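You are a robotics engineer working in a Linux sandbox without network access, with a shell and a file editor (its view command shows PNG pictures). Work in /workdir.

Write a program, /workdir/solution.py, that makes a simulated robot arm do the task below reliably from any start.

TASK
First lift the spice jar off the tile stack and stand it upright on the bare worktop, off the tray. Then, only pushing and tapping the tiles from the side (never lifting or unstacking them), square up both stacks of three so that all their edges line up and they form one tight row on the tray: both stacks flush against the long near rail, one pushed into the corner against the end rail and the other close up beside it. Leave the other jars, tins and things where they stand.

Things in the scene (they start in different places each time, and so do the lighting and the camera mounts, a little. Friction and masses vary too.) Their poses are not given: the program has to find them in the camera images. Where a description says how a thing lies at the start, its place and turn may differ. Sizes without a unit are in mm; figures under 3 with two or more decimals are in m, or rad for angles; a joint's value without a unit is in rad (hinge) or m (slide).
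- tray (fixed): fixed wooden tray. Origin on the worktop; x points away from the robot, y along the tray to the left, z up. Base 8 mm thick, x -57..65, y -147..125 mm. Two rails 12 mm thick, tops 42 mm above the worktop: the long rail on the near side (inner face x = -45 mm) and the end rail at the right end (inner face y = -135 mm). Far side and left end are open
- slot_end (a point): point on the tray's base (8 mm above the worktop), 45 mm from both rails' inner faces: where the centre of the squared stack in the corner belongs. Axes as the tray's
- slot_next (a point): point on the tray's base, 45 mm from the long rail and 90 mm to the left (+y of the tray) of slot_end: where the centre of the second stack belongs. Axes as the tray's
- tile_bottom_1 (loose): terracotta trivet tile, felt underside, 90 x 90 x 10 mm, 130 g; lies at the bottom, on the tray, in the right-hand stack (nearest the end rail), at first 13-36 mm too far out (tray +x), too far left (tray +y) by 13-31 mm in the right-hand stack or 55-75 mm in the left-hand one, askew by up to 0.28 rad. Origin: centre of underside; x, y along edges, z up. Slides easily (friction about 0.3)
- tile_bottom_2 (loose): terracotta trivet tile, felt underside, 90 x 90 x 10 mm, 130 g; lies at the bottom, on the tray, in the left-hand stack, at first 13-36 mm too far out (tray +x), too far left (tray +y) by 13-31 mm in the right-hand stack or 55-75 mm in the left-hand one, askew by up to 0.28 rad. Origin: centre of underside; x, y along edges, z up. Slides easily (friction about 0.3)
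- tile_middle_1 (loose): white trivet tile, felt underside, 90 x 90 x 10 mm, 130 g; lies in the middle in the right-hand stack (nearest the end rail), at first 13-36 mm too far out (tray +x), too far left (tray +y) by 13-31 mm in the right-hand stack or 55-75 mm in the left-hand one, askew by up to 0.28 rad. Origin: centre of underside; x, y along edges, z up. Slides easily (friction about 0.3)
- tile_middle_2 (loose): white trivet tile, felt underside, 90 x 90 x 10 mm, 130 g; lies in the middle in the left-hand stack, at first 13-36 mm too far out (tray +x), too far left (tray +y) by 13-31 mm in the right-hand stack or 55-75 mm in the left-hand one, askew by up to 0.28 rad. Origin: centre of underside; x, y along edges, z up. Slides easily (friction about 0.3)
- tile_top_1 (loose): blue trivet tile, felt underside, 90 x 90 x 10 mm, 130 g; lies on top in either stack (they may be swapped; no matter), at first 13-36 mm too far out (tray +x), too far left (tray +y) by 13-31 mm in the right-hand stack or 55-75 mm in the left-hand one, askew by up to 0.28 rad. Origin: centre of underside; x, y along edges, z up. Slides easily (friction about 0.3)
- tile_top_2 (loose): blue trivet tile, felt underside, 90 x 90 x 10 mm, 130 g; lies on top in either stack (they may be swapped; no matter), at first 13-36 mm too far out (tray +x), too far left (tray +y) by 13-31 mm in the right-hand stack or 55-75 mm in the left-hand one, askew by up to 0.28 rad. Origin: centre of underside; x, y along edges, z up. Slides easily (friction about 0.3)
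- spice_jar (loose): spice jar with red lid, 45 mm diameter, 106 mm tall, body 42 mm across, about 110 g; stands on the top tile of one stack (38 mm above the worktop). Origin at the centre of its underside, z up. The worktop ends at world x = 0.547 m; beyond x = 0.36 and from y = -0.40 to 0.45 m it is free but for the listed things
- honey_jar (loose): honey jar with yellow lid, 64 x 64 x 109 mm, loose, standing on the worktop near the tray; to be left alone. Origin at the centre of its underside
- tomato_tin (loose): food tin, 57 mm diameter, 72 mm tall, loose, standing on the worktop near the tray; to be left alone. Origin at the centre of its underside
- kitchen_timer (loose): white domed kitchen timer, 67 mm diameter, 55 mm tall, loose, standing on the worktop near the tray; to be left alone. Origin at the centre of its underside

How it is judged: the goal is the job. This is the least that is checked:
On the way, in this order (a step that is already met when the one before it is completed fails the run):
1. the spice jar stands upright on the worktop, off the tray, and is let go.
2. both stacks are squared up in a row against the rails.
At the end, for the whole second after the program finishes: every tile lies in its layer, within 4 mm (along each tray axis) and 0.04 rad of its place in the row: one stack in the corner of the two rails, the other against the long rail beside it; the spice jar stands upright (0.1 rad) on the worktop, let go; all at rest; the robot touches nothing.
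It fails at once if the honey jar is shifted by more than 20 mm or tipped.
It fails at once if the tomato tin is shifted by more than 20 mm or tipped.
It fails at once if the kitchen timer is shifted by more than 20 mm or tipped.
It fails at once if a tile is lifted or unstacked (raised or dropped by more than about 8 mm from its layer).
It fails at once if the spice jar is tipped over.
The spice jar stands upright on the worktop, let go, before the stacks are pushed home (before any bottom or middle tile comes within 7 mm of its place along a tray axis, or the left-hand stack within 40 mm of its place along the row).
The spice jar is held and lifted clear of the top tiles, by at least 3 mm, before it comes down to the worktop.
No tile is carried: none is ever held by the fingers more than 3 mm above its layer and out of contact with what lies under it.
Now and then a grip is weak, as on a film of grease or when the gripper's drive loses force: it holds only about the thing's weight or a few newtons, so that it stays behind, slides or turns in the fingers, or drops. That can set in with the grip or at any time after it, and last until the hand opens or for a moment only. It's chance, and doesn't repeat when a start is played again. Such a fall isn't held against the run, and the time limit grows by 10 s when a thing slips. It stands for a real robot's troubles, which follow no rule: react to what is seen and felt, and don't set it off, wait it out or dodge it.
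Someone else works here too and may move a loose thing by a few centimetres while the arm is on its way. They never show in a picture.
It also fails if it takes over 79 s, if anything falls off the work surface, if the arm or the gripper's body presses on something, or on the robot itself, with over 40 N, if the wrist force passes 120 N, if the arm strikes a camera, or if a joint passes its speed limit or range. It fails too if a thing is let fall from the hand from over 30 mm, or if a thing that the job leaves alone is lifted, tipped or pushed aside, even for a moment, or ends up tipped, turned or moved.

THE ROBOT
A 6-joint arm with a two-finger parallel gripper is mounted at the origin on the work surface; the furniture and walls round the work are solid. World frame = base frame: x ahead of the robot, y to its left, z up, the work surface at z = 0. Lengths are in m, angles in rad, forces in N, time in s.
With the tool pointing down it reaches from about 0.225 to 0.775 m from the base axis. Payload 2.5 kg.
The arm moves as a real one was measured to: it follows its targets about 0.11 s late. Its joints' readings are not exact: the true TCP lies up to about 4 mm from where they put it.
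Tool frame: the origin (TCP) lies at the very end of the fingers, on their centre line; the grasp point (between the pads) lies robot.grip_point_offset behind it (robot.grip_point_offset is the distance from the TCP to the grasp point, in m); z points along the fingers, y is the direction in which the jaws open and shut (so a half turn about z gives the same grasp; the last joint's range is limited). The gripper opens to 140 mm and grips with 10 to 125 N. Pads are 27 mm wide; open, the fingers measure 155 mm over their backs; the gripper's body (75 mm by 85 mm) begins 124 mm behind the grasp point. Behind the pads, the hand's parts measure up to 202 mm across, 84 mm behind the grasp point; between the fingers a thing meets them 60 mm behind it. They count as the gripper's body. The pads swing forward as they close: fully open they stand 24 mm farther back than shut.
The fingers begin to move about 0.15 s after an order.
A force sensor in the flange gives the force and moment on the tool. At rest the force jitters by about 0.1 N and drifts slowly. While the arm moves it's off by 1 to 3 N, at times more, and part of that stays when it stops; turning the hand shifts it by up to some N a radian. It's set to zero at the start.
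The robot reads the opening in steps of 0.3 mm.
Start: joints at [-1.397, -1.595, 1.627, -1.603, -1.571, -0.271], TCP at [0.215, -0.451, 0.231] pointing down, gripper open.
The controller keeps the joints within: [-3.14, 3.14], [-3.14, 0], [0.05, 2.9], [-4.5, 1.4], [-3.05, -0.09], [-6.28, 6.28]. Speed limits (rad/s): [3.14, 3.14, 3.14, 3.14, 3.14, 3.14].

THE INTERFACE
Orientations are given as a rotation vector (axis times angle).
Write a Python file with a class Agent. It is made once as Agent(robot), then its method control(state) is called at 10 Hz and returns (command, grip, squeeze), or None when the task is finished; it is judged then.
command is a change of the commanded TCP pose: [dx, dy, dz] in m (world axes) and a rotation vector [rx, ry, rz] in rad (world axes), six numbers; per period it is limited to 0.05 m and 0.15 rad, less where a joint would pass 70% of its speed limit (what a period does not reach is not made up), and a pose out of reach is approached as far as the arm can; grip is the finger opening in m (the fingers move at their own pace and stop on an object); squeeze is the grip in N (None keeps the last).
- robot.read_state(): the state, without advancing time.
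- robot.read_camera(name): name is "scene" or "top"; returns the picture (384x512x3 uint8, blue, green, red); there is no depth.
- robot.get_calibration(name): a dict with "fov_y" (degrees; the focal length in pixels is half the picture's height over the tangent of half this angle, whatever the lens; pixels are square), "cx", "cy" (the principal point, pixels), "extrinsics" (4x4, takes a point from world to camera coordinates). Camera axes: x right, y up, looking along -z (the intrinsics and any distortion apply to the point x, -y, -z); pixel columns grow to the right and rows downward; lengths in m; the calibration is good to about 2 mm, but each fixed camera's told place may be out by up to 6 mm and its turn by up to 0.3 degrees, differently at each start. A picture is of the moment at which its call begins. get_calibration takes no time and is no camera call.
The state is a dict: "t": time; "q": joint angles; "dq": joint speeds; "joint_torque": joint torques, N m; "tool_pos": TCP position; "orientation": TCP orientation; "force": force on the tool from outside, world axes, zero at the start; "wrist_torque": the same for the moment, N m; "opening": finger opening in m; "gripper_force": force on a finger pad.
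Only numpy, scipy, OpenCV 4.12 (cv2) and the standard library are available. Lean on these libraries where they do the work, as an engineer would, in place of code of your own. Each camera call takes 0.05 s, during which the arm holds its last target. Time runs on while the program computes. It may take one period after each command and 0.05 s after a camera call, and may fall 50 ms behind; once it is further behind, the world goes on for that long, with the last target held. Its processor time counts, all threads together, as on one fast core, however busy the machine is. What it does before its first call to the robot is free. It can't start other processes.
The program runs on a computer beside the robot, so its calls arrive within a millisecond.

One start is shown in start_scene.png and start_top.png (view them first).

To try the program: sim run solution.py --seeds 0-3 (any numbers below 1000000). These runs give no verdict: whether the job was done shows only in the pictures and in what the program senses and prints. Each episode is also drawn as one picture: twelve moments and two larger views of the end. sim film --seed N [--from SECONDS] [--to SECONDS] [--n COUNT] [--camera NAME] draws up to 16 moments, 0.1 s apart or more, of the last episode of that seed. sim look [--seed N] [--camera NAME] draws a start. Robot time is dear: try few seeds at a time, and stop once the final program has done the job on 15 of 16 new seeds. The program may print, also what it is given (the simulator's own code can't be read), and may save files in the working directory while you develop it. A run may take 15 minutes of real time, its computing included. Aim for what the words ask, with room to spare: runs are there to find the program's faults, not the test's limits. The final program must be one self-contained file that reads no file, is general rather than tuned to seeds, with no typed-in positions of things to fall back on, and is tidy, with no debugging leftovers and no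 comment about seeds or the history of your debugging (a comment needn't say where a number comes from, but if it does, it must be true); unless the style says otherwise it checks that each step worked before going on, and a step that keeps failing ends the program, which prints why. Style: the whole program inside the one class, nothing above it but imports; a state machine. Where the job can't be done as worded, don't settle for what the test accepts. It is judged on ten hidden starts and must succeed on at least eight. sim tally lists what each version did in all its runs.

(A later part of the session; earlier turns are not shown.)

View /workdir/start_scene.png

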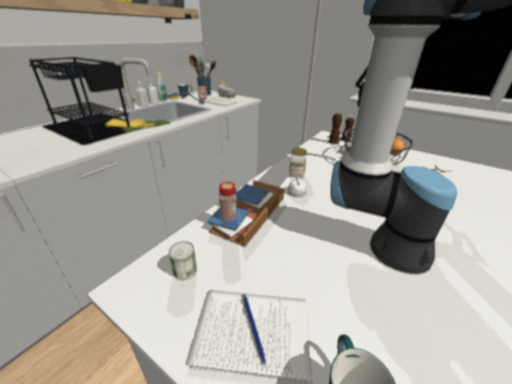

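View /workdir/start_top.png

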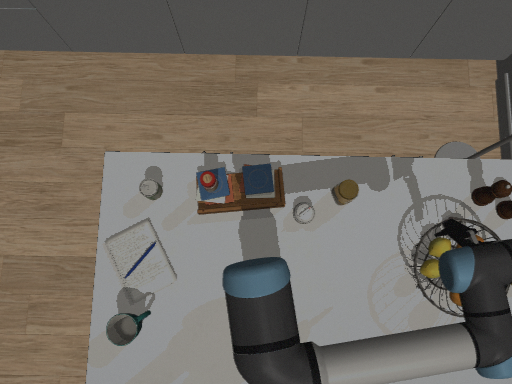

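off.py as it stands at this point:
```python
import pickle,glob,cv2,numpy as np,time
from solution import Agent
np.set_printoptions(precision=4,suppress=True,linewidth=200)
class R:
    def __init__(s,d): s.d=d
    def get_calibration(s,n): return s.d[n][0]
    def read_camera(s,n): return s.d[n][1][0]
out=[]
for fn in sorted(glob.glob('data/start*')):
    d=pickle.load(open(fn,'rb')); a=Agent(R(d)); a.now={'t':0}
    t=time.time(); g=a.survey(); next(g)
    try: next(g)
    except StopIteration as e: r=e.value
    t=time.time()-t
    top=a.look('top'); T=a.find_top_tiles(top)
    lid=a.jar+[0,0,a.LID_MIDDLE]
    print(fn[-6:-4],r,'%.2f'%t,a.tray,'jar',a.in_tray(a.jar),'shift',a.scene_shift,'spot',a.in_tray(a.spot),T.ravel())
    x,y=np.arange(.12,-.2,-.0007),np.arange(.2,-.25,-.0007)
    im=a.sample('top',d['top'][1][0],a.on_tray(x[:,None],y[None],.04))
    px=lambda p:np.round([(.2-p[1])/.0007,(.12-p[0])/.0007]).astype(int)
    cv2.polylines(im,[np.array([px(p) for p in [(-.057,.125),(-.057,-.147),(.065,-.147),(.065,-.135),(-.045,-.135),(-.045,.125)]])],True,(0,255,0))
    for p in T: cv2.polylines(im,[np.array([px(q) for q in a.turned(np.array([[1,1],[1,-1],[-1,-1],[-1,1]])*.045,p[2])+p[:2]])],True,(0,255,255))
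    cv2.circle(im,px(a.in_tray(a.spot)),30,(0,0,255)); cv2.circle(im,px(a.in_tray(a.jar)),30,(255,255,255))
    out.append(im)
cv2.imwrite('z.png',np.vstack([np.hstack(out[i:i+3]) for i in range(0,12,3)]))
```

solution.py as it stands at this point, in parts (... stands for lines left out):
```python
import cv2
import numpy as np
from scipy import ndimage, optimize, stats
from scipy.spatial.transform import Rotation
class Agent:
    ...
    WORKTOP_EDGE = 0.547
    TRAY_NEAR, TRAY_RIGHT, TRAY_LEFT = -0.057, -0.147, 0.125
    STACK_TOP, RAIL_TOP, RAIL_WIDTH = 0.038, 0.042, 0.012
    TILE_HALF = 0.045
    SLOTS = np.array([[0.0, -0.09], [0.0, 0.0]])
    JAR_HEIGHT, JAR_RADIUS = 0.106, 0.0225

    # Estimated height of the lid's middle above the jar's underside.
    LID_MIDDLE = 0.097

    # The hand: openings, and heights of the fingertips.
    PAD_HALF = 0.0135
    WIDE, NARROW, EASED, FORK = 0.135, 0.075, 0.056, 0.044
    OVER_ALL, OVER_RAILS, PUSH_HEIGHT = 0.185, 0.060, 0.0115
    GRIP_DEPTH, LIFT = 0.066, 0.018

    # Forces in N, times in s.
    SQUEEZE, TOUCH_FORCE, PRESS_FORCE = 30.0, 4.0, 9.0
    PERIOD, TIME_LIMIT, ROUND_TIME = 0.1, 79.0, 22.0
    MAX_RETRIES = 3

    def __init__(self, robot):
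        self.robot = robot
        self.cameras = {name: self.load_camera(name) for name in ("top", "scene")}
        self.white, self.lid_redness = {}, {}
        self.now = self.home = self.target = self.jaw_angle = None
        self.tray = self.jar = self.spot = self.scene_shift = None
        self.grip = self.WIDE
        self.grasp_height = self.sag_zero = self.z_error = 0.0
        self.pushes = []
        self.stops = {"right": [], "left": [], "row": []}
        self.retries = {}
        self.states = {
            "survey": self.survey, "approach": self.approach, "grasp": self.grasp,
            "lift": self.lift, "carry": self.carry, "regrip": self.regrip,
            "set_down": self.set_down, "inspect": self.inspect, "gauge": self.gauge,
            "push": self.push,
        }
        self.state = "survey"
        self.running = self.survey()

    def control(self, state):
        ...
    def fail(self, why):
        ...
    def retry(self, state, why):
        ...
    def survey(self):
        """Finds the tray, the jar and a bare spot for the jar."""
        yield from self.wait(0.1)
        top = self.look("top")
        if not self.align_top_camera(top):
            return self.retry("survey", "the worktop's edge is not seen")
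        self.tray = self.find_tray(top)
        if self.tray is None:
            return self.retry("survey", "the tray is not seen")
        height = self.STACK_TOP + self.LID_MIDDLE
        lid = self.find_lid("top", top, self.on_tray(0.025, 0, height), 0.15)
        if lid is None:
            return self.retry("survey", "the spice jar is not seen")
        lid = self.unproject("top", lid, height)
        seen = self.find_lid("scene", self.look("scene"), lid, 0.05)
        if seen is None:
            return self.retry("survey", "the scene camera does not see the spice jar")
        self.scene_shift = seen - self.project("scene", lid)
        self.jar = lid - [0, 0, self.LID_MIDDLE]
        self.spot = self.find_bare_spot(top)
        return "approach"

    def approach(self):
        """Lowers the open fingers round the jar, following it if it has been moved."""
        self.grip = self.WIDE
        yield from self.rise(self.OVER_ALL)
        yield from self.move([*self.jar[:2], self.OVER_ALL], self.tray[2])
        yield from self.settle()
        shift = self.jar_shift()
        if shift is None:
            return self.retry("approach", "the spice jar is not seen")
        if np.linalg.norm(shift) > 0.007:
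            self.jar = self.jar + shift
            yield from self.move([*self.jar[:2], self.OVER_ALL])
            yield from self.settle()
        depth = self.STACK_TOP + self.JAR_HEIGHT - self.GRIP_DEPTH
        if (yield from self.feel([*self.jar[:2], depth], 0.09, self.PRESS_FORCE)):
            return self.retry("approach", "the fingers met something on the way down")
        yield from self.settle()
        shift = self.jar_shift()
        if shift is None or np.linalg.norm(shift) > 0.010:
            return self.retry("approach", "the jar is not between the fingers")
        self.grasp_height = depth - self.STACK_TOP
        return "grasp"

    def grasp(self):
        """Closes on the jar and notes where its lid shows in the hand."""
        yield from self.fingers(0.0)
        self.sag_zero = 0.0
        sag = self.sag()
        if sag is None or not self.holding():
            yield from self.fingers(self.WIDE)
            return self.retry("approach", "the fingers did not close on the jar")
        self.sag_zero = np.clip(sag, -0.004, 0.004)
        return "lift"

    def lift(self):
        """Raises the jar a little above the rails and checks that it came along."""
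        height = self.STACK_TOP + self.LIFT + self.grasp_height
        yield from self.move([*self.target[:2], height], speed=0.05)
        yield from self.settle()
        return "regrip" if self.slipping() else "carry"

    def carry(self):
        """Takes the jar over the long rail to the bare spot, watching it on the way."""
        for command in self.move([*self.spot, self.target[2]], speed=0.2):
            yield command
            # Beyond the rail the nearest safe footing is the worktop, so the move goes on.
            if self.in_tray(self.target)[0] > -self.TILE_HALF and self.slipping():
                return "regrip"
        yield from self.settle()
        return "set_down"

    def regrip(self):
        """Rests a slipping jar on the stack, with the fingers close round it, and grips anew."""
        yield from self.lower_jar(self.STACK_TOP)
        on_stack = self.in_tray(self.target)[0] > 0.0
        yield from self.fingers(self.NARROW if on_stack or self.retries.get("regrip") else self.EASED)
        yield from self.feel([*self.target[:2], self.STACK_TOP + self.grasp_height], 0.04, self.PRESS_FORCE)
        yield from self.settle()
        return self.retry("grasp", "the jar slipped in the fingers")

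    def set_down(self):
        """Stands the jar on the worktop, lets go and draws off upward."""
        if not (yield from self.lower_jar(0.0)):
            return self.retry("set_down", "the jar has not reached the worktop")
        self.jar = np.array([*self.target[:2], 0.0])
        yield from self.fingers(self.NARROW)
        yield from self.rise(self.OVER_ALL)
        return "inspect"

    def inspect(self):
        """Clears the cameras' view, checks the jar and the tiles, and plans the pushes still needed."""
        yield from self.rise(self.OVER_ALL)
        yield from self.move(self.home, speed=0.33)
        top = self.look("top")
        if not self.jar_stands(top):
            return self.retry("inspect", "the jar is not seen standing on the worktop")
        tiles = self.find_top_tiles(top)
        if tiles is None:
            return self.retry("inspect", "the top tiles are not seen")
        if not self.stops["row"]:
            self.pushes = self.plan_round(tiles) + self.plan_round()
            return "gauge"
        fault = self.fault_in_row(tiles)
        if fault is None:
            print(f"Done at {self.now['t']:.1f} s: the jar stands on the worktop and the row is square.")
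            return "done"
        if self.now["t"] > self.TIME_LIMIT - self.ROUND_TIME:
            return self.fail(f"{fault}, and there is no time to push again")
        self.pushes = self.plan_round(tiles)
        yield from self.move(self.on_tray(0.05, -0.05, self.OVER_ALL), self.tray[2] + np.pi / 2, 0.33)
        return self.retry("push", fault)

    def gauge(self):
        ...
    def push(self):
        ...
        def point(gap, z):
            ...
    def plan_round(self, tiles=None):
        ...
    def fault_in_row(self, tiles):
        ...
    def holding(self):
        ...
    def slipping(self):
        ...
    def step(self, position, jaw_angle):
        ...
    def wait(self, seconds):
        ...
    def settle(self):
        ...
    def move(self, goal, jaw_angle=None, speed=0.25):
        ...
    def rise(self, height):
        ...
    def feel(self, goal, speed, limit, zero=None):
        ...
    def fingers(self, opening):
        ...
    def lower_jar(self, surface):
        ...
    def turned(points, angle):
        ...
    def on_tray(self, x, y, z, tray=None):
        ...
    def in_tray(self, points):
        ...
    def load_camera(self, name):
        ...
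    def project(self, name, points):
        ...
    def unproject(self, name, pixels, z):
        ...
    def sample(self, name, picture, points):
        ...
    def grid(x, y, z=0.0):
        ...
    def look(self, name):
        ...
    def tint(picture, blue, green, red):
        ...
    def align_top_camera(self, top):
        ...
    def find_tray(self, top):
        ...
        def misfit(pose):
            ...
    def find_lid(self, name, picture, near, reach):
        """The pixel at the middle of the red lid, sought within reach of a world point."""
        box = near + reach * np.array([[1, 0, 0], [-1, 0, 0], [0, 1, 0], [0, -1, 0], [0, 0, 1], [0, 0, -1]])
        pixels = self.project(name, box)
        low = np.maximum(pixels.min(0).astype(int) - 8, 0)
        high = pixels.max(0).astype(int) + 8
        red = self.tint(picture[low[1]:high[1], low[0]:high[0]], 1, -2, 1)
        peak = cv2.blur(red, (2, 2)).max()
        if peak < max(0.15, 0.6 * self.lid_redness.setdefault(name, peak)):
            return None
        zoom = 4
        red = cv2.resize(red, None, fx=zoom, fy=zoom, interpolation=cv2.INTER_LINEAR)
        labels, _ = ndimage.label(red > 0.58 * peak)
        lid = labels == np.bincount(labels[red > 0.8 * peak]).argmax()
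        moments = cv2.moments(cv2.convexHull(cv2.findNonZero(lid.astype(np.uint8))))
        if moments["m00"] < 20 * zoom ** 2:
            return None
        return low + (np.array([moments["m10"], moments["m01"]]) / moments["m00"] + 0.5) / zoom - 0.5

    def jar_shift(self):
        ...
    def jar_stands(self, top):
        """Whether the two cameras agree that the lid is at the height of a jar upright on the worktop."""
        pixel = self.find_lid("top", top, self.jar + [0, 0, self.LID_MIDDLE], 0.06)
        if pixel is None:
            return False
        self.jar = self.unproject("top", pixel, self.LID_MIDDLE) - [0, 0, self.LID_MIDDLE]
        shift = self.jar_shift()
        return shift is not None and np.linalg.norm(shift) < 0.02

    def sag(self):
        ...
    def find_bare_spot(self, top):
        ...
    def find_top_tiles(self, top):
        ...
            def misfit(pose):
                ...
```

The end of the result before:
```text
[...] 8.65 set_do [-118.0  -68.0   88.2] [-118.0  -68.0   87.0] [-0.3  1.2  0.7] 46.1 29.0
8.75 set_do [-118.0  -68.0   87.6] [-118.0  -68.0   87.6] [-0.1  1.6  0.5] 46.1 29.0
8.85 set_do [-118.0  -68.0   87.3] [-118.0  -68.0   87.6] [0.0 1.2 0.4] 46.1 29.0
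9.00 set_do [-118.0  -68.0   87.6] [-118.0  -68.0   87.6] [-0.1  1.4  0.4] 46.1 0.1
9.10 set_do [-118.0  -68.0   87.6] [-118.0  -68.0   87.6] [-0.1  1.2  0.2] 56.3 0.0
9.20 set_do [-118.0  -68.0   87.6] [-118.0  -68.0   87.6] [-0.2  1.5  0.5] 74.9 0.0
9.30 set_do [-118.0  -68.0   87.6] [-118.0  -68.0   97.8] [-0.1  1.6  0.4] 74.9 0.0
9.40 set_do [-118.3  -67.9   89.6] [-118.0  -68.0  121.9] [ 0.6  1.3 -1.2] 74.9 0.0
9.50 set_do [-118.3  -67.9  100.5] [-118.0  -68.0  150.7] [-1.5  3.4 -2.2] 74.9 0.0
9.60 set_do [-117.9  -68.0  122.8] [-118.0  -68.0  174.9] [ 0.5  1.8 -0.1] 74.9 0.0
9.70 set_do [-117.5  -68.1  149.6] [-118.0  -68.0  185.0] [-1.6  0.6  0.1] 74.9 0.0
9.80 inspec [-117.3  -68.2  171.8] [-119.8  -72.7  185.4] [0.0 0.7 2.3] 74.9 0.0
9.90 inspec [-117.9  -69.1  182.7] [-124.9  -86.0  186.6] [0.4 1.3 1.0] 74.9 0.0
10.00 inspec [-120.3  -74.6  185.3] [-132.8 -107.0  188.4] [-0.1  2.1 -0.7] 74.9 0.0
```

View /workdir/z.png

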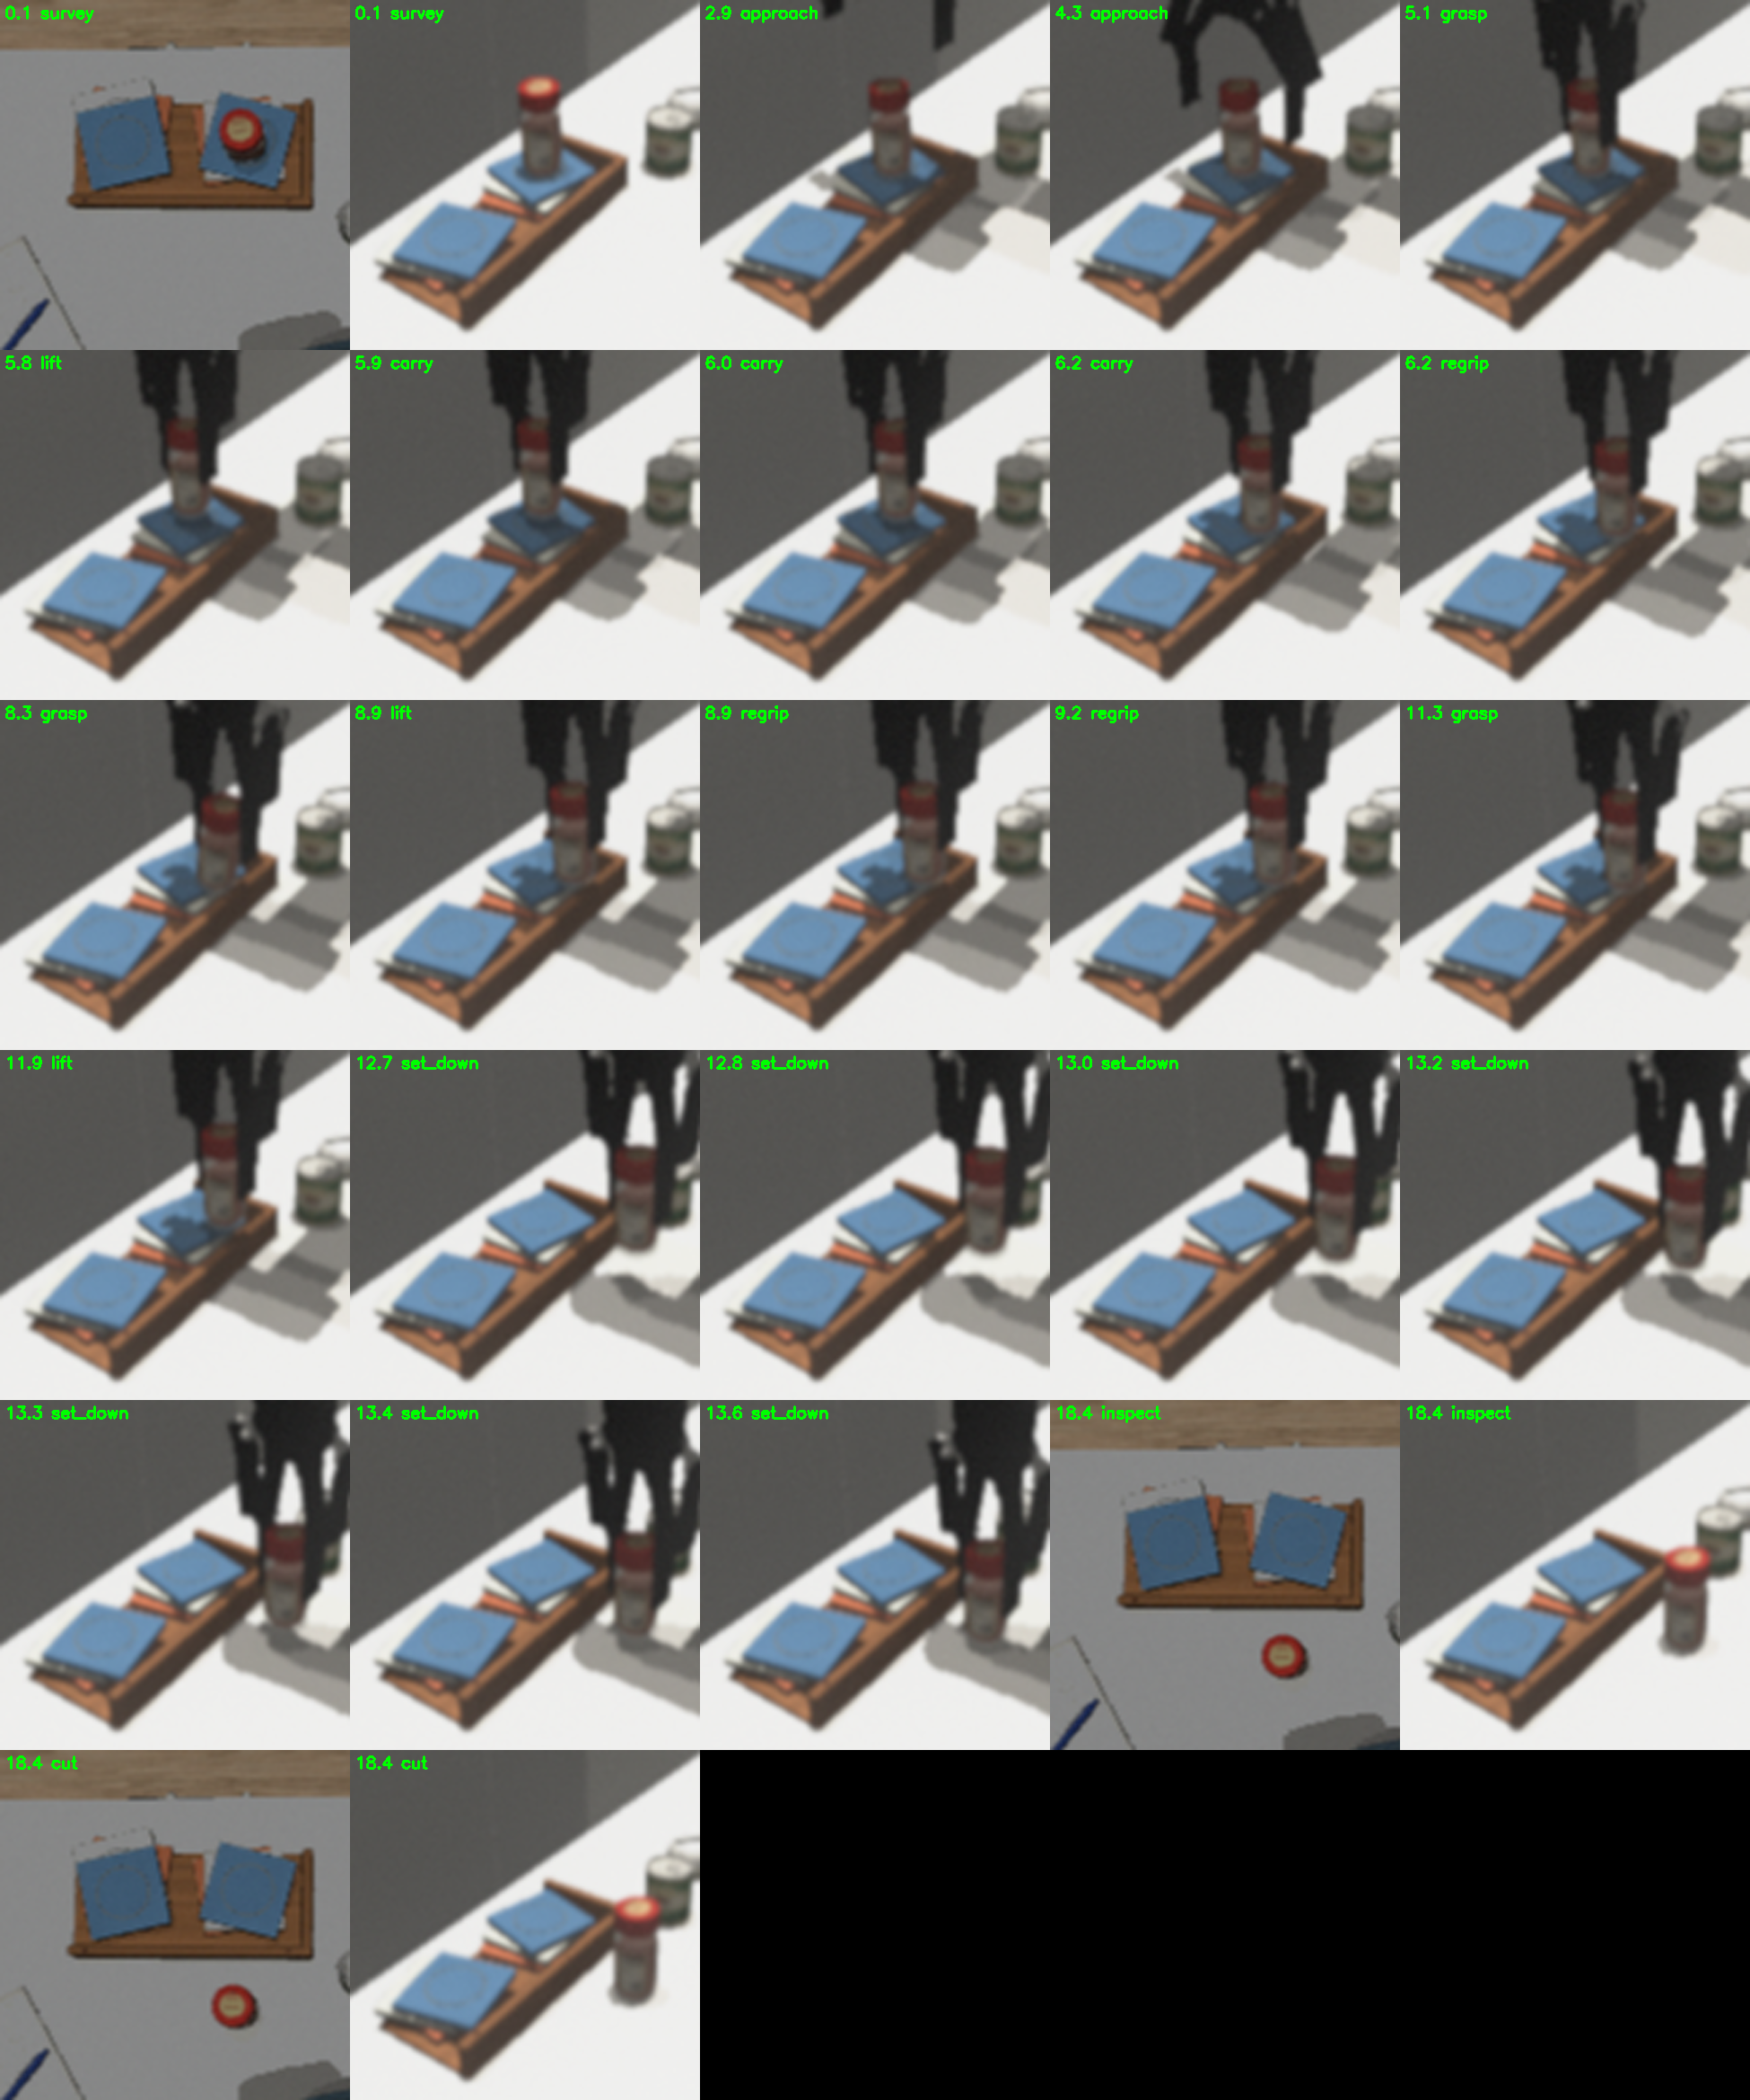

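```bash
cd /workdir; cat > lid.py <<'E'
import pickle,glob,numpy as np,cv2
from scipy import ndimage
from solution import Agent
np.set_printoptions(precision=1,suppress=True,linewidth=220,floatmode='fixed')
def est(pic,c,mode):
    lo=np.round(c).astype(int)-20; p=pic[lo[1]:lo[1]+40,lo[0]:lo[0]+40]
    red=Agent.tint(p,1,-2,1) if mode!=2 else p@np.float32([1,-2,1])
    if mode==3: red=(p@np.float32([1,-2,1]))/np.sqrt(p.sum(2))
    pk=cv2.blur(red,(2,2)).max(); red=cv2.resize(red,None,fx=4,fy=4)
    th={0:.58,1:.45,2:.4,3:.45,4:.58}[mode]
    l,_=ndimage.label(red>th*pk); m=l==np.bincount(l[red>.8*pk]).argmax()
    M=cv2.moments(cv2.convexHull(cv2.findNonZero(m.astype('u1')))); u,v=M['m10']/M['m00'],M['m01']/M['m00']
    if mode==4:
        cols=m[:,int(u)-8:int(u)+9]; v=np.mean([np.nonzero(k)[0].max() for k in cols.T if k.any()])
    return lo+np.array([u,v])/4,pk
for fn in sorted(glob.glob('data/run*')):
    d=pickle.load(open(fn,'rb')); a=Agent.__new__(Agent); a.cameras=d['cams']; a.tray=d['tray']
    ps=[x for x in d['pics'] if x[2]=='scene'][:4]
    w=np.median(a.sample('scene',ps[0][3].astype('f'),a.grid(np.linspace(.3,.54,12),np.linspace(-.35,.35,30))),axis=(0,1))
    lid=np.r_[ps[2][4][:2],.135]; c=a.project('scene',lid); o=[]
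    for mode in range(5):
        e=[est(p[3].astype('f')/w,c,mode) for p in ps]
        P=a.unproject('scene',np.array([x[0] for x in e]),.135); o.append(np.linalg.norm(P[1:3]-P[0],axis=1)*1000)
        if mode==0: pk=[round(float(x[1]),2) for x in e]
    print(*o,pk)
E
python3 lid.py
```

```text
[0.7 4.0] [0.5 3.3] [1.7 6.5] [1.1 5.1] [1.0 1.7] [0.26, 0.27, 0.29, 0.31]
[0.5 1.5] [0.2 1.2] [0.1 0.7] [0.4 0.4] [0.2 0.1] [0.41, 0.4, 0.4, 0.4]
[4.2 3.8] [4.9 4.5] [7.0 7.0] [6.6 6.5] [0.1 0.2] [0.42, 0.4, 0.39, 0.4]
[4.1 4.7] [4.1 4.9] [ 7.6 25.0] [6.1 6.6] [1.1 1.7] [0.35, 0.33, 0.3, 0.3]
/workdir/lid.py:8: RuntimeWarning: invalid value encountered in divide
  if mode==3: red=(p@np.float32([1,-2,1]))/np.sqrt(p.sum(2))
Traceback (most recent call last):
  File "/workdir/lid.py", line 22, in <module>
    e=[est(p[3].astype('f')/w,c,mode) for p in ps]
       ~~~^^^^^^^^^^^^^^^^^^^^^^^^^^^
  File "/workdir/lid.py", line 11, in est
    l,_=ndimage.label(red>th*pk); m=l==np.bincount(l[red>.8*pk]).argmax()
                                       ~~~~~~~~~~~~~~~~~~~~~~~~~~~~~~~~^^
ValueError: attempt to get argmax of an empty sequence
```

```bash
cd /workdir; sed -i 's/np.sqrt(p.sum(2))/np.sqrt(p.sum(2)+.05)/' lid.py; python3 lid.py
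```

```text
[0.7 4.0] [0.5 3.3] [1.7 6.5] [1.1 5.2] [1.0 1.7] [0.26, 0.27, 0.29, 0.31]
[0.5 1.5] [0.2 1.2] [0.1 0.7] [0.4 0.6] [0.2 0.1] [0.41, 0.4, 0.4, 0.4]
[4.2 3.8] [4.9 4.5] [7.0 7.0] [6.6 6.5] [0.1 0.2] [0.42, 0.4, 0.39, 0.4]
[4.1 4.7] [4.1 4.9] [ 7.6 25.0] [6.3 6.8] [1.1 1.7] [0.35, 0.33, 0.3, 0.3]
[0.3 0.4] [0.1 0.1] [0.2 0.0] [0.2 0.1] [0.3 0.3] [0.43, 0.43, 0.42, 0.41]
[2.1 2.1] [0.8 1.2] [3.5 3.4] [1.2 2.5] [1.2 0.8] [0.43, 0.46, 0.45, 0.46]
[4.1 6.0] [3.8 5.8] [5.2 9.2] [5.0 7.0] [0.5 0.4] [0.27, 0.28, 0.28, 0.28]
[5.0 8.3] [4.9 7.8] [11.8 16.7] [ 6.7 10.3] [2.9 4.4] [0.33, 0.28, 0.25, 0.26]
[1.9 5.0] [2.8 5.2] [5.1 9.9] [3.6 7.3] [0.3 0.7] [0.34, 0.34, 0.33, 0.33]
```

```bash
cd /workdir; cat > edit.py <<'E'
s=open('solution.py').read()
def rep(a,b):
    global s
    assert s.count(a)==1,a
    s=s.replace(a,b)
rep('WIDE, NARROW, EASED, FORK = 0.135, 0.075, 0.056, 0.044','WIDE, NARROW, FORK = 0.135, 0.075, 0.044')
rep('GRIP_DEPTH, LIFT = 0.066, 0.018','GRIP_DEPTH, LIFT = 0.069, 0.015')
rep('''        if seen is None:
            return self.retry("survey", "the scene camera does not see the spice jar")
''','''        if seen is None or np.linalg.norm(seen - self.project("scene", lid)) > 12:
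            return self.retry("survey", "the spice jar is not seen standing on a stack")
''')
rep('''        self.grasp_height = depth - self.STACK_TOP
''','')
rep('depth = self.STACK_TOP + self.JAR_HEIGHT - self.GRIP_DEPTH\n        if (yield from self.feel([*self.jar[:2], depth], 0.09','grasp_point = self.jar + [0, 0, self.GRASP_HEIGHT]\n        if (yield from self.feel(grasp_point, 0.09')
rep('self.grasp_height = self.sag_zero','self.sag_zero')
rep('    GRIP_DEPTH, LIFT = 0.069, 0.015\n','''
    # The fingers reach far down the jar and carry it low, so that if it slides
    # it lands with its lid still between the pads.
    GRASP_HEIGHT, LIFT = 0.037, 0.015
''')
s=s.replace('self.grasp_height','self.GRASP_HEIGHT')
a=s.index('    def carry('); b=s.index('    def inspect(')
s=s[:a]+'''    def carry(self):
        """Takes the jar over the long rail to the bare spot, watching it on the way."""
        zero = self.now["force"]
        for command in self.move([*self.spot, self.target[2]], speed=0.2):
            yield command
            caught = self.turned((self.now["force"] - zero)[:2], -self.tray[2])[0] > self.PRESS_FORCE
            # Once past the rail, a sliding jar's nearest footing is the worktop.
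            short_of_rail = self.in_tray(self.target)[0] > -self.TILE_HALF
            if caught and self.in_tray(self.now["tool_pos"])[0] > self.TRAY_NEAR:
                return "put_back"
            if short_of_rail and self.slipping():
                return "put_back"
        yield from self.settle()
        return "set_down"

    def put_back(self):
        """Stands a slipping jar where it came from, to be gripped anew."""
        yield from self.step(np.r_[self.now["tool_pos"][:2], self.target[2]], self.jaw_angle)
        yield from self.move([*self.jar[:2], self.target[2]], speed=0.08)
        yield from self.settle()
        yield from self.lower_jar(self.STACK_TOP)
        yield from self.fingers(self.WIDE)
        return self.retry("approach", "the jar slipped in the fingers")

    def set_down(self):
        """Stands the jar on the worktop, lets go and draws off upward."""
        if not (yield from self.lower_jar(0.0)) and self.holding():
            return self.retry("set_down", "the jar has not reached the worktop")
        self.jar = np.array([*self.target[:2], 0.0])
        yield from self.fingers(self.NARROW)
        return "inspect"

'''+s[b:]
rep('"regrip": self.regrip','"put_back": self.put_back')
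rep('return "regrip" if','return "put_back" if')
rep('''            return self.retry("inspect", "the jar is not seen standing on the worktop")
''','''            again = "inspect" if self.stops["row"] or self.retries.get("inspect", 0) % 2 == 0 else "survey"
            return self.retry(again, "the jar is not seen standing on the worktop")
''')
rep('''            again = "inspect" if self.stops["row"] or self.retries.get("inspect", 0) % 2 == 0 else "survey"
            return self.retry(again,''','''            again = "inspect" if self.stops["row"] else "survey"
            return self.retry(again,''')
rep('''        yield from self.move(self.home, speed=0.33)
''','''        yield from self.move(self.home, speed=0.33)
        yield from self.settle()
''')
rep('''        return low + (np.array([moments["m10"], moments["m01"]]) / moments["m00"] + 0.5) / zoom - 0.5
''','''        column, row = moments["m10"] / moments["m00"], moments["m01"] / moments["m00"]
        if name == "scene":
            # The hand's shadow changes the look of the lid's top, but hardly that of its lower rim.
            rows = np.arange(len(lid))[:, None] * lid[:, max(int(column) - zoom, 0):int(column) + zoom + 1]
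            row = rows.max(0).mean() - zoom * self.rim_below_middle(near)
        return low + (np.array([column, row]) + 0.5) / zoom - 0.5

    def rim_below_middle(self, lid):
        """Pixels by which a lid's lower rim shows below its middle in the scene camera."""
        angles = np.linspace(0, 2 * np.pi, 24)
        rim = np.column_stack([self.JAR_RADIUS * np.cos(angles), self.JAR_RADIUS * np.sin(angles),
                               np.full(24, self.LID_MIDDLE - self.JAR_HEIGHT)])
        return self.project("scene", lid + rim)[:, 1].max() - self.project("scene", lid)[1]
''')
rep('''        return shift is not None and np.linalg.norm(shift) < 0.02''','''        off_tray = self.in_tray(self.jar)[0] < self.TRAY_NEAR - self.JAR_RADIUS
        return off_tray and shift is not None and np.linalg.norm(shift) < 0.02''')
open('solution.py','w').write(s)
E
python3 edit.py; python3 off.py | cut -c1-100
i=9; for T in "s.state=='carry' and s.in_tray(s.target)[0]<0.005" "s.state=='carry' and s.in_tray(s.target)[0]<-0.020" "s.state=='carry' and s.in_tray(s.target)[0]<-0.04"; do cat solution.py wrap.txt > inj.py; sed "s/TRIG/$T/" inj.txt >> inj.py; sim run inj.py --seeds $i; i=$((i+1)); done
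```

```text
00 approach 0.06 [ 0.4444  0.0116 -0.0992] jar [ 0.0073 -0.0686] shift [ 1.805  -0.0734] spot [-0.11
01 approach 0.03 [0.4389 0.0331 0.2331] jar [ 0.0401 -0.0698] shift [ 0.4299 -0.4387] spot [-0.121 -
02 approach 0.03 [ 0.4388  0.1288 -0.0665] jar [ 0.0116 -0.0762] shift [0.017  1.7961] spot [-0.118 
03 approach 0.03 [0.4494 0.1045 0.1063] jar [0.0376 0.0634] shift [-1.8204  0.2422] spot [-0.118  0.
04 approach 0.02 [ 0.4515  0.1527 -0.0724] jar [0.0176 0.0658] shift [ 0.7169 -0.915 ] spot [-0.118 
05 approach 0.03 [0.4252 0.1822 0.0019] jar [0.0172 0.0785] shift [-1.3337 -0.6659] spot [-0.118  0.
06 approach 0.02 [ 0.4517 -0.0536  0.0332] jar [ 0.0215 -0.0791] shift [-1.1118 -0.9736] spot [-0.12
07 approach 0.03 [ 0.4159  0.2015 -0.0266] jar [ 0.0112 -0.0718] shift [0.7949 0.6607] spot [-0.118 
08 approach 0.03 [0.423  0.1899 0.1782] jar [ 0.0324 -0.0714] shift [-1.1088 -1.141 ] spot [-0.118 -
09 approach 0.03 [0.4369 0.1133 0.1739] jar [0.0276 0.081 ] shift [ 1.4292 -0.0655] spot [-0.127  0.
10 approach 0.03 [ 0.4642 -0.0657 -0.0546] jar [0.0297 0.0538] shift [ 0.8126 -0.7465] spot [-0.118 
11 approach 0.03 [ 0.4554 -0.0074 -0.0935] jar [0.012 0.066] shift [0.6683 0.3671] spot [-0.142  0.0
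seed 9: ran (21.2 s)
  peaks (forces smoothed over 0.04 s; joint_speed as a share of its limit): {'wrist_N': 11.18, 'joint_speed': 0.52}
  printed:
    inject 6.2 [0.00345459 0.08115089]
    Retrying from 'approach' at 9.8 s: the jar slipped in the fingers.
    tiles [ 18.4 -62.7  36.1  33.   73.  271.4]
    data/run_1799224102804.pkl cut t=19.7 zerr 0.0 {'right': [], 'left': [], 'row': []}
    apj:0.9 apj:0.7 grs:-0.7 lis:-0.8 cas:-0.8 cas:-0.6 cas:12.6 pus:14.8 pus:5.8 apj:0.8 apj:0.9 grs:-0.8 lis:-0.3 cas:-0.3 cas:0.0 cas:0.0 ses:2.5 ses:2.0 ses:1.5 ses:1.1 ses:1.2 ses:1.7 inj:1.9
seed 9 drawn, picture: /workdir/pics/film_35_9.png
1 run
seed 10: ran (19.1 s)
  peaks (forces smoothed over 0.04 s; joint_speed as a share of its limit): {'wrist_N': 2.99, 'joint_speed': 0.39}
  printed:
    Retrying from 'approach' at 8.2 s: the jar slipped in the fingers.
    inject 12.3 [-0.04413295  0.05439112]
    tiles [ 16.9 -61.3  81.2  21.7  61.6 269.6]
    data/run_1799224140011.pkl cut t=17.6 zerr 0.0 {'right': [], 'left': [], 'row': []}
    apj:1.0 apj:1.5 grs:-0.6 lis:14.4 pus:14.9 pus:6.3 apj:2.2 apj:2.0 grs:-0.8 lis:0.2 cas:0.2 cas:-0.2 cas:-0.2 cas:0.3 ses:54.8 ses:46.0 inj:2.5
seed 10 drawn, picture: /workdir/pics/film_36_10.png
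1 run
seed 11: ran (12.1 s)
  peaks (forces smoothed over 0.04 s; joint_speed as a share of its limit): {'wrist_N': 5.7, 'joint_speed': 0.43}
  printed:
    inject 6.0 [-0.06499742  0.06649221]
    tiles [ 34.9 -72.9 177.2  20.6  66.4  -8. ]
    data/run_1799224165459.pkl cut t=10.6 zerr 0.0 {'right': [], 'left': [], 'row': []}
    apj:0.2 apj:0.3 grs:-2.6 lis:0.3 cas:0.2 cas:0.1 cas:0.4 ses:52.0 inj:1.8
seed 11 drawn, picture: /workdir/pics/film_37_11.png
1 run
```

```bash
cd /workdir; sed -n 1,365p solution.py; awk 'length>110' solution.py | wc -l
```

```text
import cv2
import numpy as np
from scipy import ndimage, optimize, stats
from scipy.spatial.transform import Rotation


class Agent:
    """Stands the spice jar on the worktop, then pushes the two tile stacks home.

    A state machine. Each state is a generator that yields one arm command per
    control period and returns the name of the next state. Lengths are in m.
    """

    # The scene, as the task describes it; tray and slots in the tray's frame.
    WORKTOP_EDGE = 0.547
    TRAY_NEAR, TRAY_RIGHT, TRAY_LEFT = -0.057, -0.147, 0.125
    STACK_TOP, RAIL_TOP, RAIL_WIDTH = 0.038, 0.042, 0.012
    TILE_HALF = 0.045
    SLOTS = np.array([[0.0, -0.09], [0.0, 0.0]])
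    JAR_HEIGHT, JAR_RADIUS = 0.106, 0.0225

    # Estimated height of the lid's middle above the jar's underside.
    LID_MIDDLE = 0.097

    # The hand: openings, and heights of the fingertips.
    PAD_HALF = 0.0135
    WIDE, NARROW, FORK = 0.135, 0.075, 0.044
    OVER_ALL, OVER_RAILS, PUSH_HEIGHT = 0.185, 0.060, 0.0115

    # The fingers reach far down the jar and carry it low, so that if it slides
    # it lands with its lid still between the pads.
    GRASP_HEIGHT, LIFT = 0.037, 0.015

    # Forces in N, times in s.
    SQUEEZE, TOUCH_FORCE, PRESS_FORCE = 30.0, 4.0, 9.0
    PERIOD, TIME_LIMIT, ROUND_TIME = 0.1, 79.0, 22.0
    MAX_RETRIES = 3

    def __init__(self, robot):
        self.robot = robot
        self.cameras = {name: self.load_camera(name) for name in ("top", "scene")}
        self.white, self.lid_redness = {}, {}
        self.now = self.home = self.target = self.jaw_angle = None
        self.tray = self.jar = self.spot = self.scene_shift = None
        self.grip = self.WIDE
        self.sag_zero = self.z_error = 0.0
        self.pushes = []
        self.stops = {"right": [], "left": [], "row": []}
        self.retries = {}
        self.states = {
            "survey": self.survey, "approach": self.approach, "grasp": self.grasp,
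            "lift": self.lift, "carry": self.carry, "put_back": self.put_back,
            "set_down": self.set_down, "inspect": self.inspect, "gauge": self.gauge,
            "push": self.push,
        }
        self.state = "survey"
        self.running = self.survey()

    def control(self, state):
        self.now = state
        if self.target is None:
            self.home = self.target = np.array(state["tool_pos"], float)
            jaw = Rotation.from_rotvec(state["orientation"]).apply([0, 1, 0])
            self.jaw_angle = np.arctan(jaw[1] / jaw[0])
        while self.state in self.states:
            try:
                return next(self.running), self.grip, self.SQUEEZE
            except StopIteration as end:
                self.state = end.value
                if self.state in self.states:
                    self.running = self.states[self.state]()
        return None

    def fail(self, why):
        print(f"Stopped in '{self.state}' at {self.now['t']:.1f} s: {why}.")
        return "failed"

    def retry(self, state, why):
        """Goes back to a state, unless the present one has failed too often."""
        self.retries[self.state] = self.retries.get(self.state, 0) + 1
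        if self.retries[self.state] > self.MAX_RETRIES:
            return self.fail(why)
        print(f"Retrying from '{state}' at {self.now['t']:.1f} s: {why}.")
        return state

    # ---------------------------------------------------------------- states

    def survey(self):
        """Finds the tray, the jar and a bare spot for the jar."""
        yield from self.wait(0.1)
        top = self.look("top")
        if not self.align_top_camera(top):
            return self.retry("survey", "the worktop's edge is not seen")
        self.tray = self.find_tray(top)
        if self.tray is None:
            return self.retry("survey", "the tray is not seen")
        height = self.STACK_TOP + self.LID_MIDDLE
        lid = self.find_lid("top", top, self.on_tray(0.025, 0, height), 0.15)
        if lid is None:
            return self.retry("survey", "the spice jar is not seen")
        lid = self.unproject("top", lid, height)
        seen = self.find_lid("scene", self.look("scene"), lid, 0.05)
        if seen is None or np.linalg.norm(seen - self.project("scene", lid)) > 12:
            return self.retry("survey", "the spice jar is not seen standing on a stack")
        self.scene_shift = seen - self.project("scene", lid)
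        self.jar = lid - [0, 0, self.LID_MIDDLE]
        self.spot = self.find_bare_spot(top)
        return "approach"

    def approach(self):
        """Lowers the open fingers round the jar, following it if it has been moved."""
        self.grip = self.WIDE
        yield from self.rise(self.OVER_ALL)
        yield from self.move([*self.jar[:2], self.OVER_ALL], self.tray[2])
        yield from self.settle()
        shift = self.jar_shift()
        if shift is None:
            return self.retry("approach", "the spice jar is not seen")
        if np.linalg.norm(shift) > 0.007:
            self.jar = self.jar + shift
            yield from self.move([*self.jar[:2], self.OVER_ALL])
            yield from self.settle()
        grasp_point = self.jar + [0, 0, self.GRASP_HEIGHT]
        if (yield from self.feel(grasp_point, 0.09, self.PRESS_FORCE)):
            return self.retry("approach", "the fingers met something on the way down")
        yield from self.settle()
        shift = self.jar_shift()
        if shift is None or np.linalg.norm(shift) > 0.010:
            return self.retry("approach", "the jar is not between the fingers")
        return "grasp"

    def grasp(self):
        """Closes on the jar and notes where its lid shows in the hand."""
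        yield from self.fingers(0.0)
        self.sag_zero = 0.0
        sag = self.sag()
        if sag is None or not self.holding():
            yield from self.fingers(self.WIDE)
            return self.retry("approach", "the fingers did not close on the jar")
        self.sag_zero = np.clip(sag, -0.004, 0.004)
        return "lift"

    def lift(self):
        """Raises the jar a little above the rails and checks that it came along."""
        height = self.STACK_TOP + self.LIFT + self.GRASP_HEIGHT
        yield from self.move([*self.target[:2], height], speed=0.05)
        yield from self.settle()
        return "put_back" if self.slipping() else "carry"

    def carry(self):
        """Takes the jar over the long rail to the bare spot, watching it on the way."""
        zero = self.now["force"]
        for command in self.move([*self.spot, self.target[2]], speed=0.2):
            yield command
            caught = self.turned((self.now["force"] - zero)[:2], -self.tray[2])[0] > self.PRESS_FORCE
            # Once past the rail, a sliding jar's nearest footing is the worktop.
            short_of_rail = self.in_tray(self.target)[0] > -self.TILE_HALF
            if caught and self.in_tray(self.now["tool_pos"])[0] > self.TRAY_NEAR:
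                return "put_back"
            if short_of_rail and self.slipping():
                return "put_back"
        yield from self.settle()
        return "set_down"

    def put_back(self):
        """Stands a slipping jar where it came from, to be gripped anew."""
        yield from self.step(np.r_[self.now["tool_pos"][:2], self.target[2]], self.jaw_angle)
        yield from self.move([*self.jar[:2], self.target[2]], speed=0.08)
        yield from self.settle()
        yield from self.lower_jar(self.STACK_TOP)
        yield from self.fingers(self.WIDE)
        return self.retry("approach", "the jar slipped in the fingers")

    def set_down(self):
        """Stands the jar on the worktop, lets go and draws off upward."""
        if not (yield from self.lower_jar(0.0)) and self.holding():
            return self.retry("set_down", "the jar has not reached the worktop")
        self.jar = np.array([*self.target[:2], 0.0])
        yield from self.fingers(self.NARROW)
        return "inspect"

    def inspect(self):
        """Clears the cameras' view, checks the jar and the tiles, and plans the pushes still needed."""
        yield from self.rise(self.OVER_ALL)
        yield from self.move(self.home, speed=0.33)
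        yield from self.settle()
        top = self.look("top")
        if not self.jar_stands(top):
            again = "inspect" if self.stops["row"] else "survey"
            return self.retry(again, "the jar is not seen standing on the worktop")
        tiles = self.find_top_tiles(top)
        if tiles is None:
            return self.retry("inspect", "the top tiles are not seen")
        if not self.stops["row"]:
            self.pushes = self.plan_round(tiles) + self.plan_round()
            return "gauge"
        fault = self.fault_in_row(tiles)
        if fault is None:
            print(f"Done at {self.now['t']:.1f} s: the jar stands on the worktop and the row is square.")
            return "done"
        if self.now["t"] > self.TIME_LIMIT - self.ROUND_TIME:
            return self.fail(f"{fault}, and there is no time to push again")
        self.pushes = self.plan_round(tiles)
        yield from self.move(self.on_tray(0.05, -0.05, self.OVER_ALL), self.tray[2] + np.pi / 2, 0.33)
        return self.retry("push", fault)

    def gauge(self):
        """Touches the top of the long rail to learn the fingertips' true height."""
        self.grip = self.FORK
        x = self.TRAY_NEAR + self.RAIL_WIDTH / 2 - 0.005
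        y = -0.05 if self.in_tray(self.jar)[1] > 0 else 0.05
        yield from self.move(self.on_tray(x, y, self.OVER_ALL), self.tray[2] + np.pi / 2, 0.33)
        yield from self.move(self.on_tray(x, y, self.RAIL_TOP + 0.005))
        yield from self.settle()
        touched = yield from self.feel(self.on_tray(x, y, self.RAIL_TOP - 0.012), 0.008, self.TOUCH_FORCE)
        self.z_error = self.now["tool_pos"][2] - self.RAIL_TOP
        yield from self.rise(self.OVER_RAILS)
        return "push" if touched else self.retry("gauge", "the fingers did not find the long rail")

    def push(self):
        """Pushes all three layers at once toward a rail, with the edges of both fingers.

        A gap is how far the fingers' leading edges are from the face of a stack that is home.
        """
        name, across, run_up = self.pushes[0]
        axis = 1 if name == "row" else 0
        reach = self.TILE_HALF + self.PAD_HALF
        low = self.PUSH_HEIGHT + self.z_error
        known = self.stops["row"] if axis else self.stops["right"] + self.stops["left"]
        creep = min(known) + 0.003 if known else (0.012 if axis else 0.007)
        if run_up is None:
            run_up = self.stops[name][-1] + 0.014

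        def point(gap, z):
            return self.on_tray(*((across, reach + gap) if axis else (reach + gap, across)), z)

        yield from self.move(point(run_up, self.OVER_RAILS), self.tray[2] + (0.0 if axis else np.pi / 2))
        yield from self.move(point(run_up, self.RAIL_TOP + self.z_error))
        if (yield from self.feel(point(run_up, low), 0.04, self.PRESS_FORCE)):
            yield from self.rise(self.OVER_RAILS)
            self.pushes[0] = (name, across, run_up + 0.015)
            return self.retry("push", "the fingers came down on something")
        yield from self.settle()

        zero = self.now["force"]
        pressed = yield from self.feel(point(min(creep, run_up), low), 0.035, self.PRESS_FORCE, zero)
        if not pressed:
            pressed = yield from self.feel(point(-0.018, low), 0.009, self.PRESS_FORCE, zero)
            yield from self.wait(0.2)
        gap = self.in_tray(self.now["tool_pos"])[axis] - reach
        yield from self.move(point(gap + 0.007, low))
        yield from self.wait(0.1)
        yield from self.rise(self.OVER_RAILS)
        if not pressed:
            return self.retry("push", f"the {name} push met no rail")
        self.stops[name].append(gap)
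        self.pushes.pop(0)
        return "push" if self.pushes else "inspect"

    # ------------------------------------------------------ plans and checks

    def plan_round(self, tiles=None):
        """Pushes (name, line, run-up): each stack to the long rail, then the row to the end rail.

        Without tile poses the round follows another, and starts from where that one stopped.
        """
        clear_of_end_rail = self.SLOTS[0, 1] + 0.01
        if tiles is None:
            return [("right", clear_of_end_rail, None), ("left", self.SLOTS[1, 1], None), ("row", 0.0, None)]
        right, left = tiles
        return [("right", max(right[1], clear_of_end_rail), right[0] + 0.045),
                ("left", left[1], left[0] + 0.045),
                ("row", 0.0, left[1] + 0.037)]

    def fault_in_row(self, tiles):
        """What is wrong with the row, if anything: top tiles by sight, lower ones by touch."""
        if np.abs(tiles[:, :2] - self.SLOTS).max() > 0.0035 or np.abs(tiles[:, 2]).max() > 0.03:
            return "a top tile is out of place"
        if abs(self.stops["right"][-1] - self.stops["left"][-1]) > 0.002:
            return "one stack stands out from the other"
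        if abs(self.stops["row"][-1] - self.stops["row"][-2]) > 0.002:
            return "the row still gave way at the last push"
        return None

    def holding(self):
        return abs(self.now["opening"] - 2 * self.JAR_RADIUS) < 0.008

    def slipping(self):
        sag = self.sag()
        return sag is None or sag > 0.006 or not self.holding() or self.now["gripper_force"] < self.SQUEEZE / 3

    # ---------------------------------------------------------------- motion

    def step(self, position, jaw_angle):
        """One period's command, which brings the target to the given pose."""
        command = np.r_[position - self.target, 0.0, 0.0, jaw_angle - self.jaw_angle]
        self.target, self.jaw_angle = np.array(position, float), jaw_angle
        yield command

    def wait(self, seconds):
        for _ in range(round(seconds / self.PERIOD)):
            yield np.zeros(6)

    def settle(self):
        """Waits for the arm to catch up with its target."""
        for _ in range(8):
            yield from self.wait(self.PERIOD)
            if np.abs(self.now["dq"]).max() < 0.02:
                break

    def move(self, goal, jaw_angle=None, speed=0.25):
        """A straight move that starts and stops smoothly; speed is its mean."""
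        start, angle = self.target, self.jaw_angle
        way = np.asarray(goal) - start
        turn = 0.0 if jaw_angle is None else jaw_angle - angle
        length = np.linalg.norm(way)
        seconds = max(length / speed, abs(turn) / 0.95, np.sqrt(length / 0.4))
        for phase in np.linspace(0, 1, int(np.ceil(seconds / self.PERIOD)) + 1)[1:]:
            share = phase * phase * (3 - 2 * phase)
            yield from self.step(start + share * way, angle + share * turn)

    def rise(self, height):
        if self.target[2] < height:
            yield from self.move([*self.target[:2], height])

    def feel(self, goal, speed, limit, zero=None):
        """Moves toward goal until a force opposes the move; True if one did."""
        zero = self.now["force"] if zero is None else zero
        start = self.target
        way = np.asarray(goal) - start
        length = np.linalg.norm(way)
        for share in np.linspace(0, 1, int(np.ceil(length / speed / self.PERIOD)) + 1)[1:]:
            yield from self.step(start + share * way, self.jaw_angle)
            if (zero - self.now["force"]) @ way > limit * length:
                return True
        return False

    def fingers(self, opening):
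        """Orders an opening and waits until the fingers have stopped."""
        self.grip = opening
        yield from self.wait(0.3)
        for _ in range(25):
            before = self.now["opening"]
            yield from self.wait(self.PERIOD)
            if abs(self.now["opening"] - before) < 0.0005:
                break

    def lower_jar(self, surface):
        """Lowers the jar onto a surface, allowing for any slip; True if it is felt or seen to be down."""
        zero, sag = self.now["force"], 0.0
        while self.now["force"][2] - zero[2] < self.PRESS_FORCE:
            seen = self.sag()
            sag = sag if seen is None else max(seen, 0.0)
            gap = self.target[2] - self.GRASP_HEIGHT - sag - surface
            if gap < 0.004:
                break
            yield from self.step(self.target - [0, 0, min(gap - 0.003, 0.010)], self.jaw_angle)
        else:
            yield from self.step(self.now["tool_pos"], self.jaw_angle)
            return True
        yield from self.settle()
        touched = yield from self.feel(self.target - [0, 0, 0.009], 0.006, self.TOUCH_FORCE)
        yield from self.step(np.r_[self.target[:2], self.now["tool_pos"][2]], self.jaw_angle)
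        if touched:
            return True
5
```

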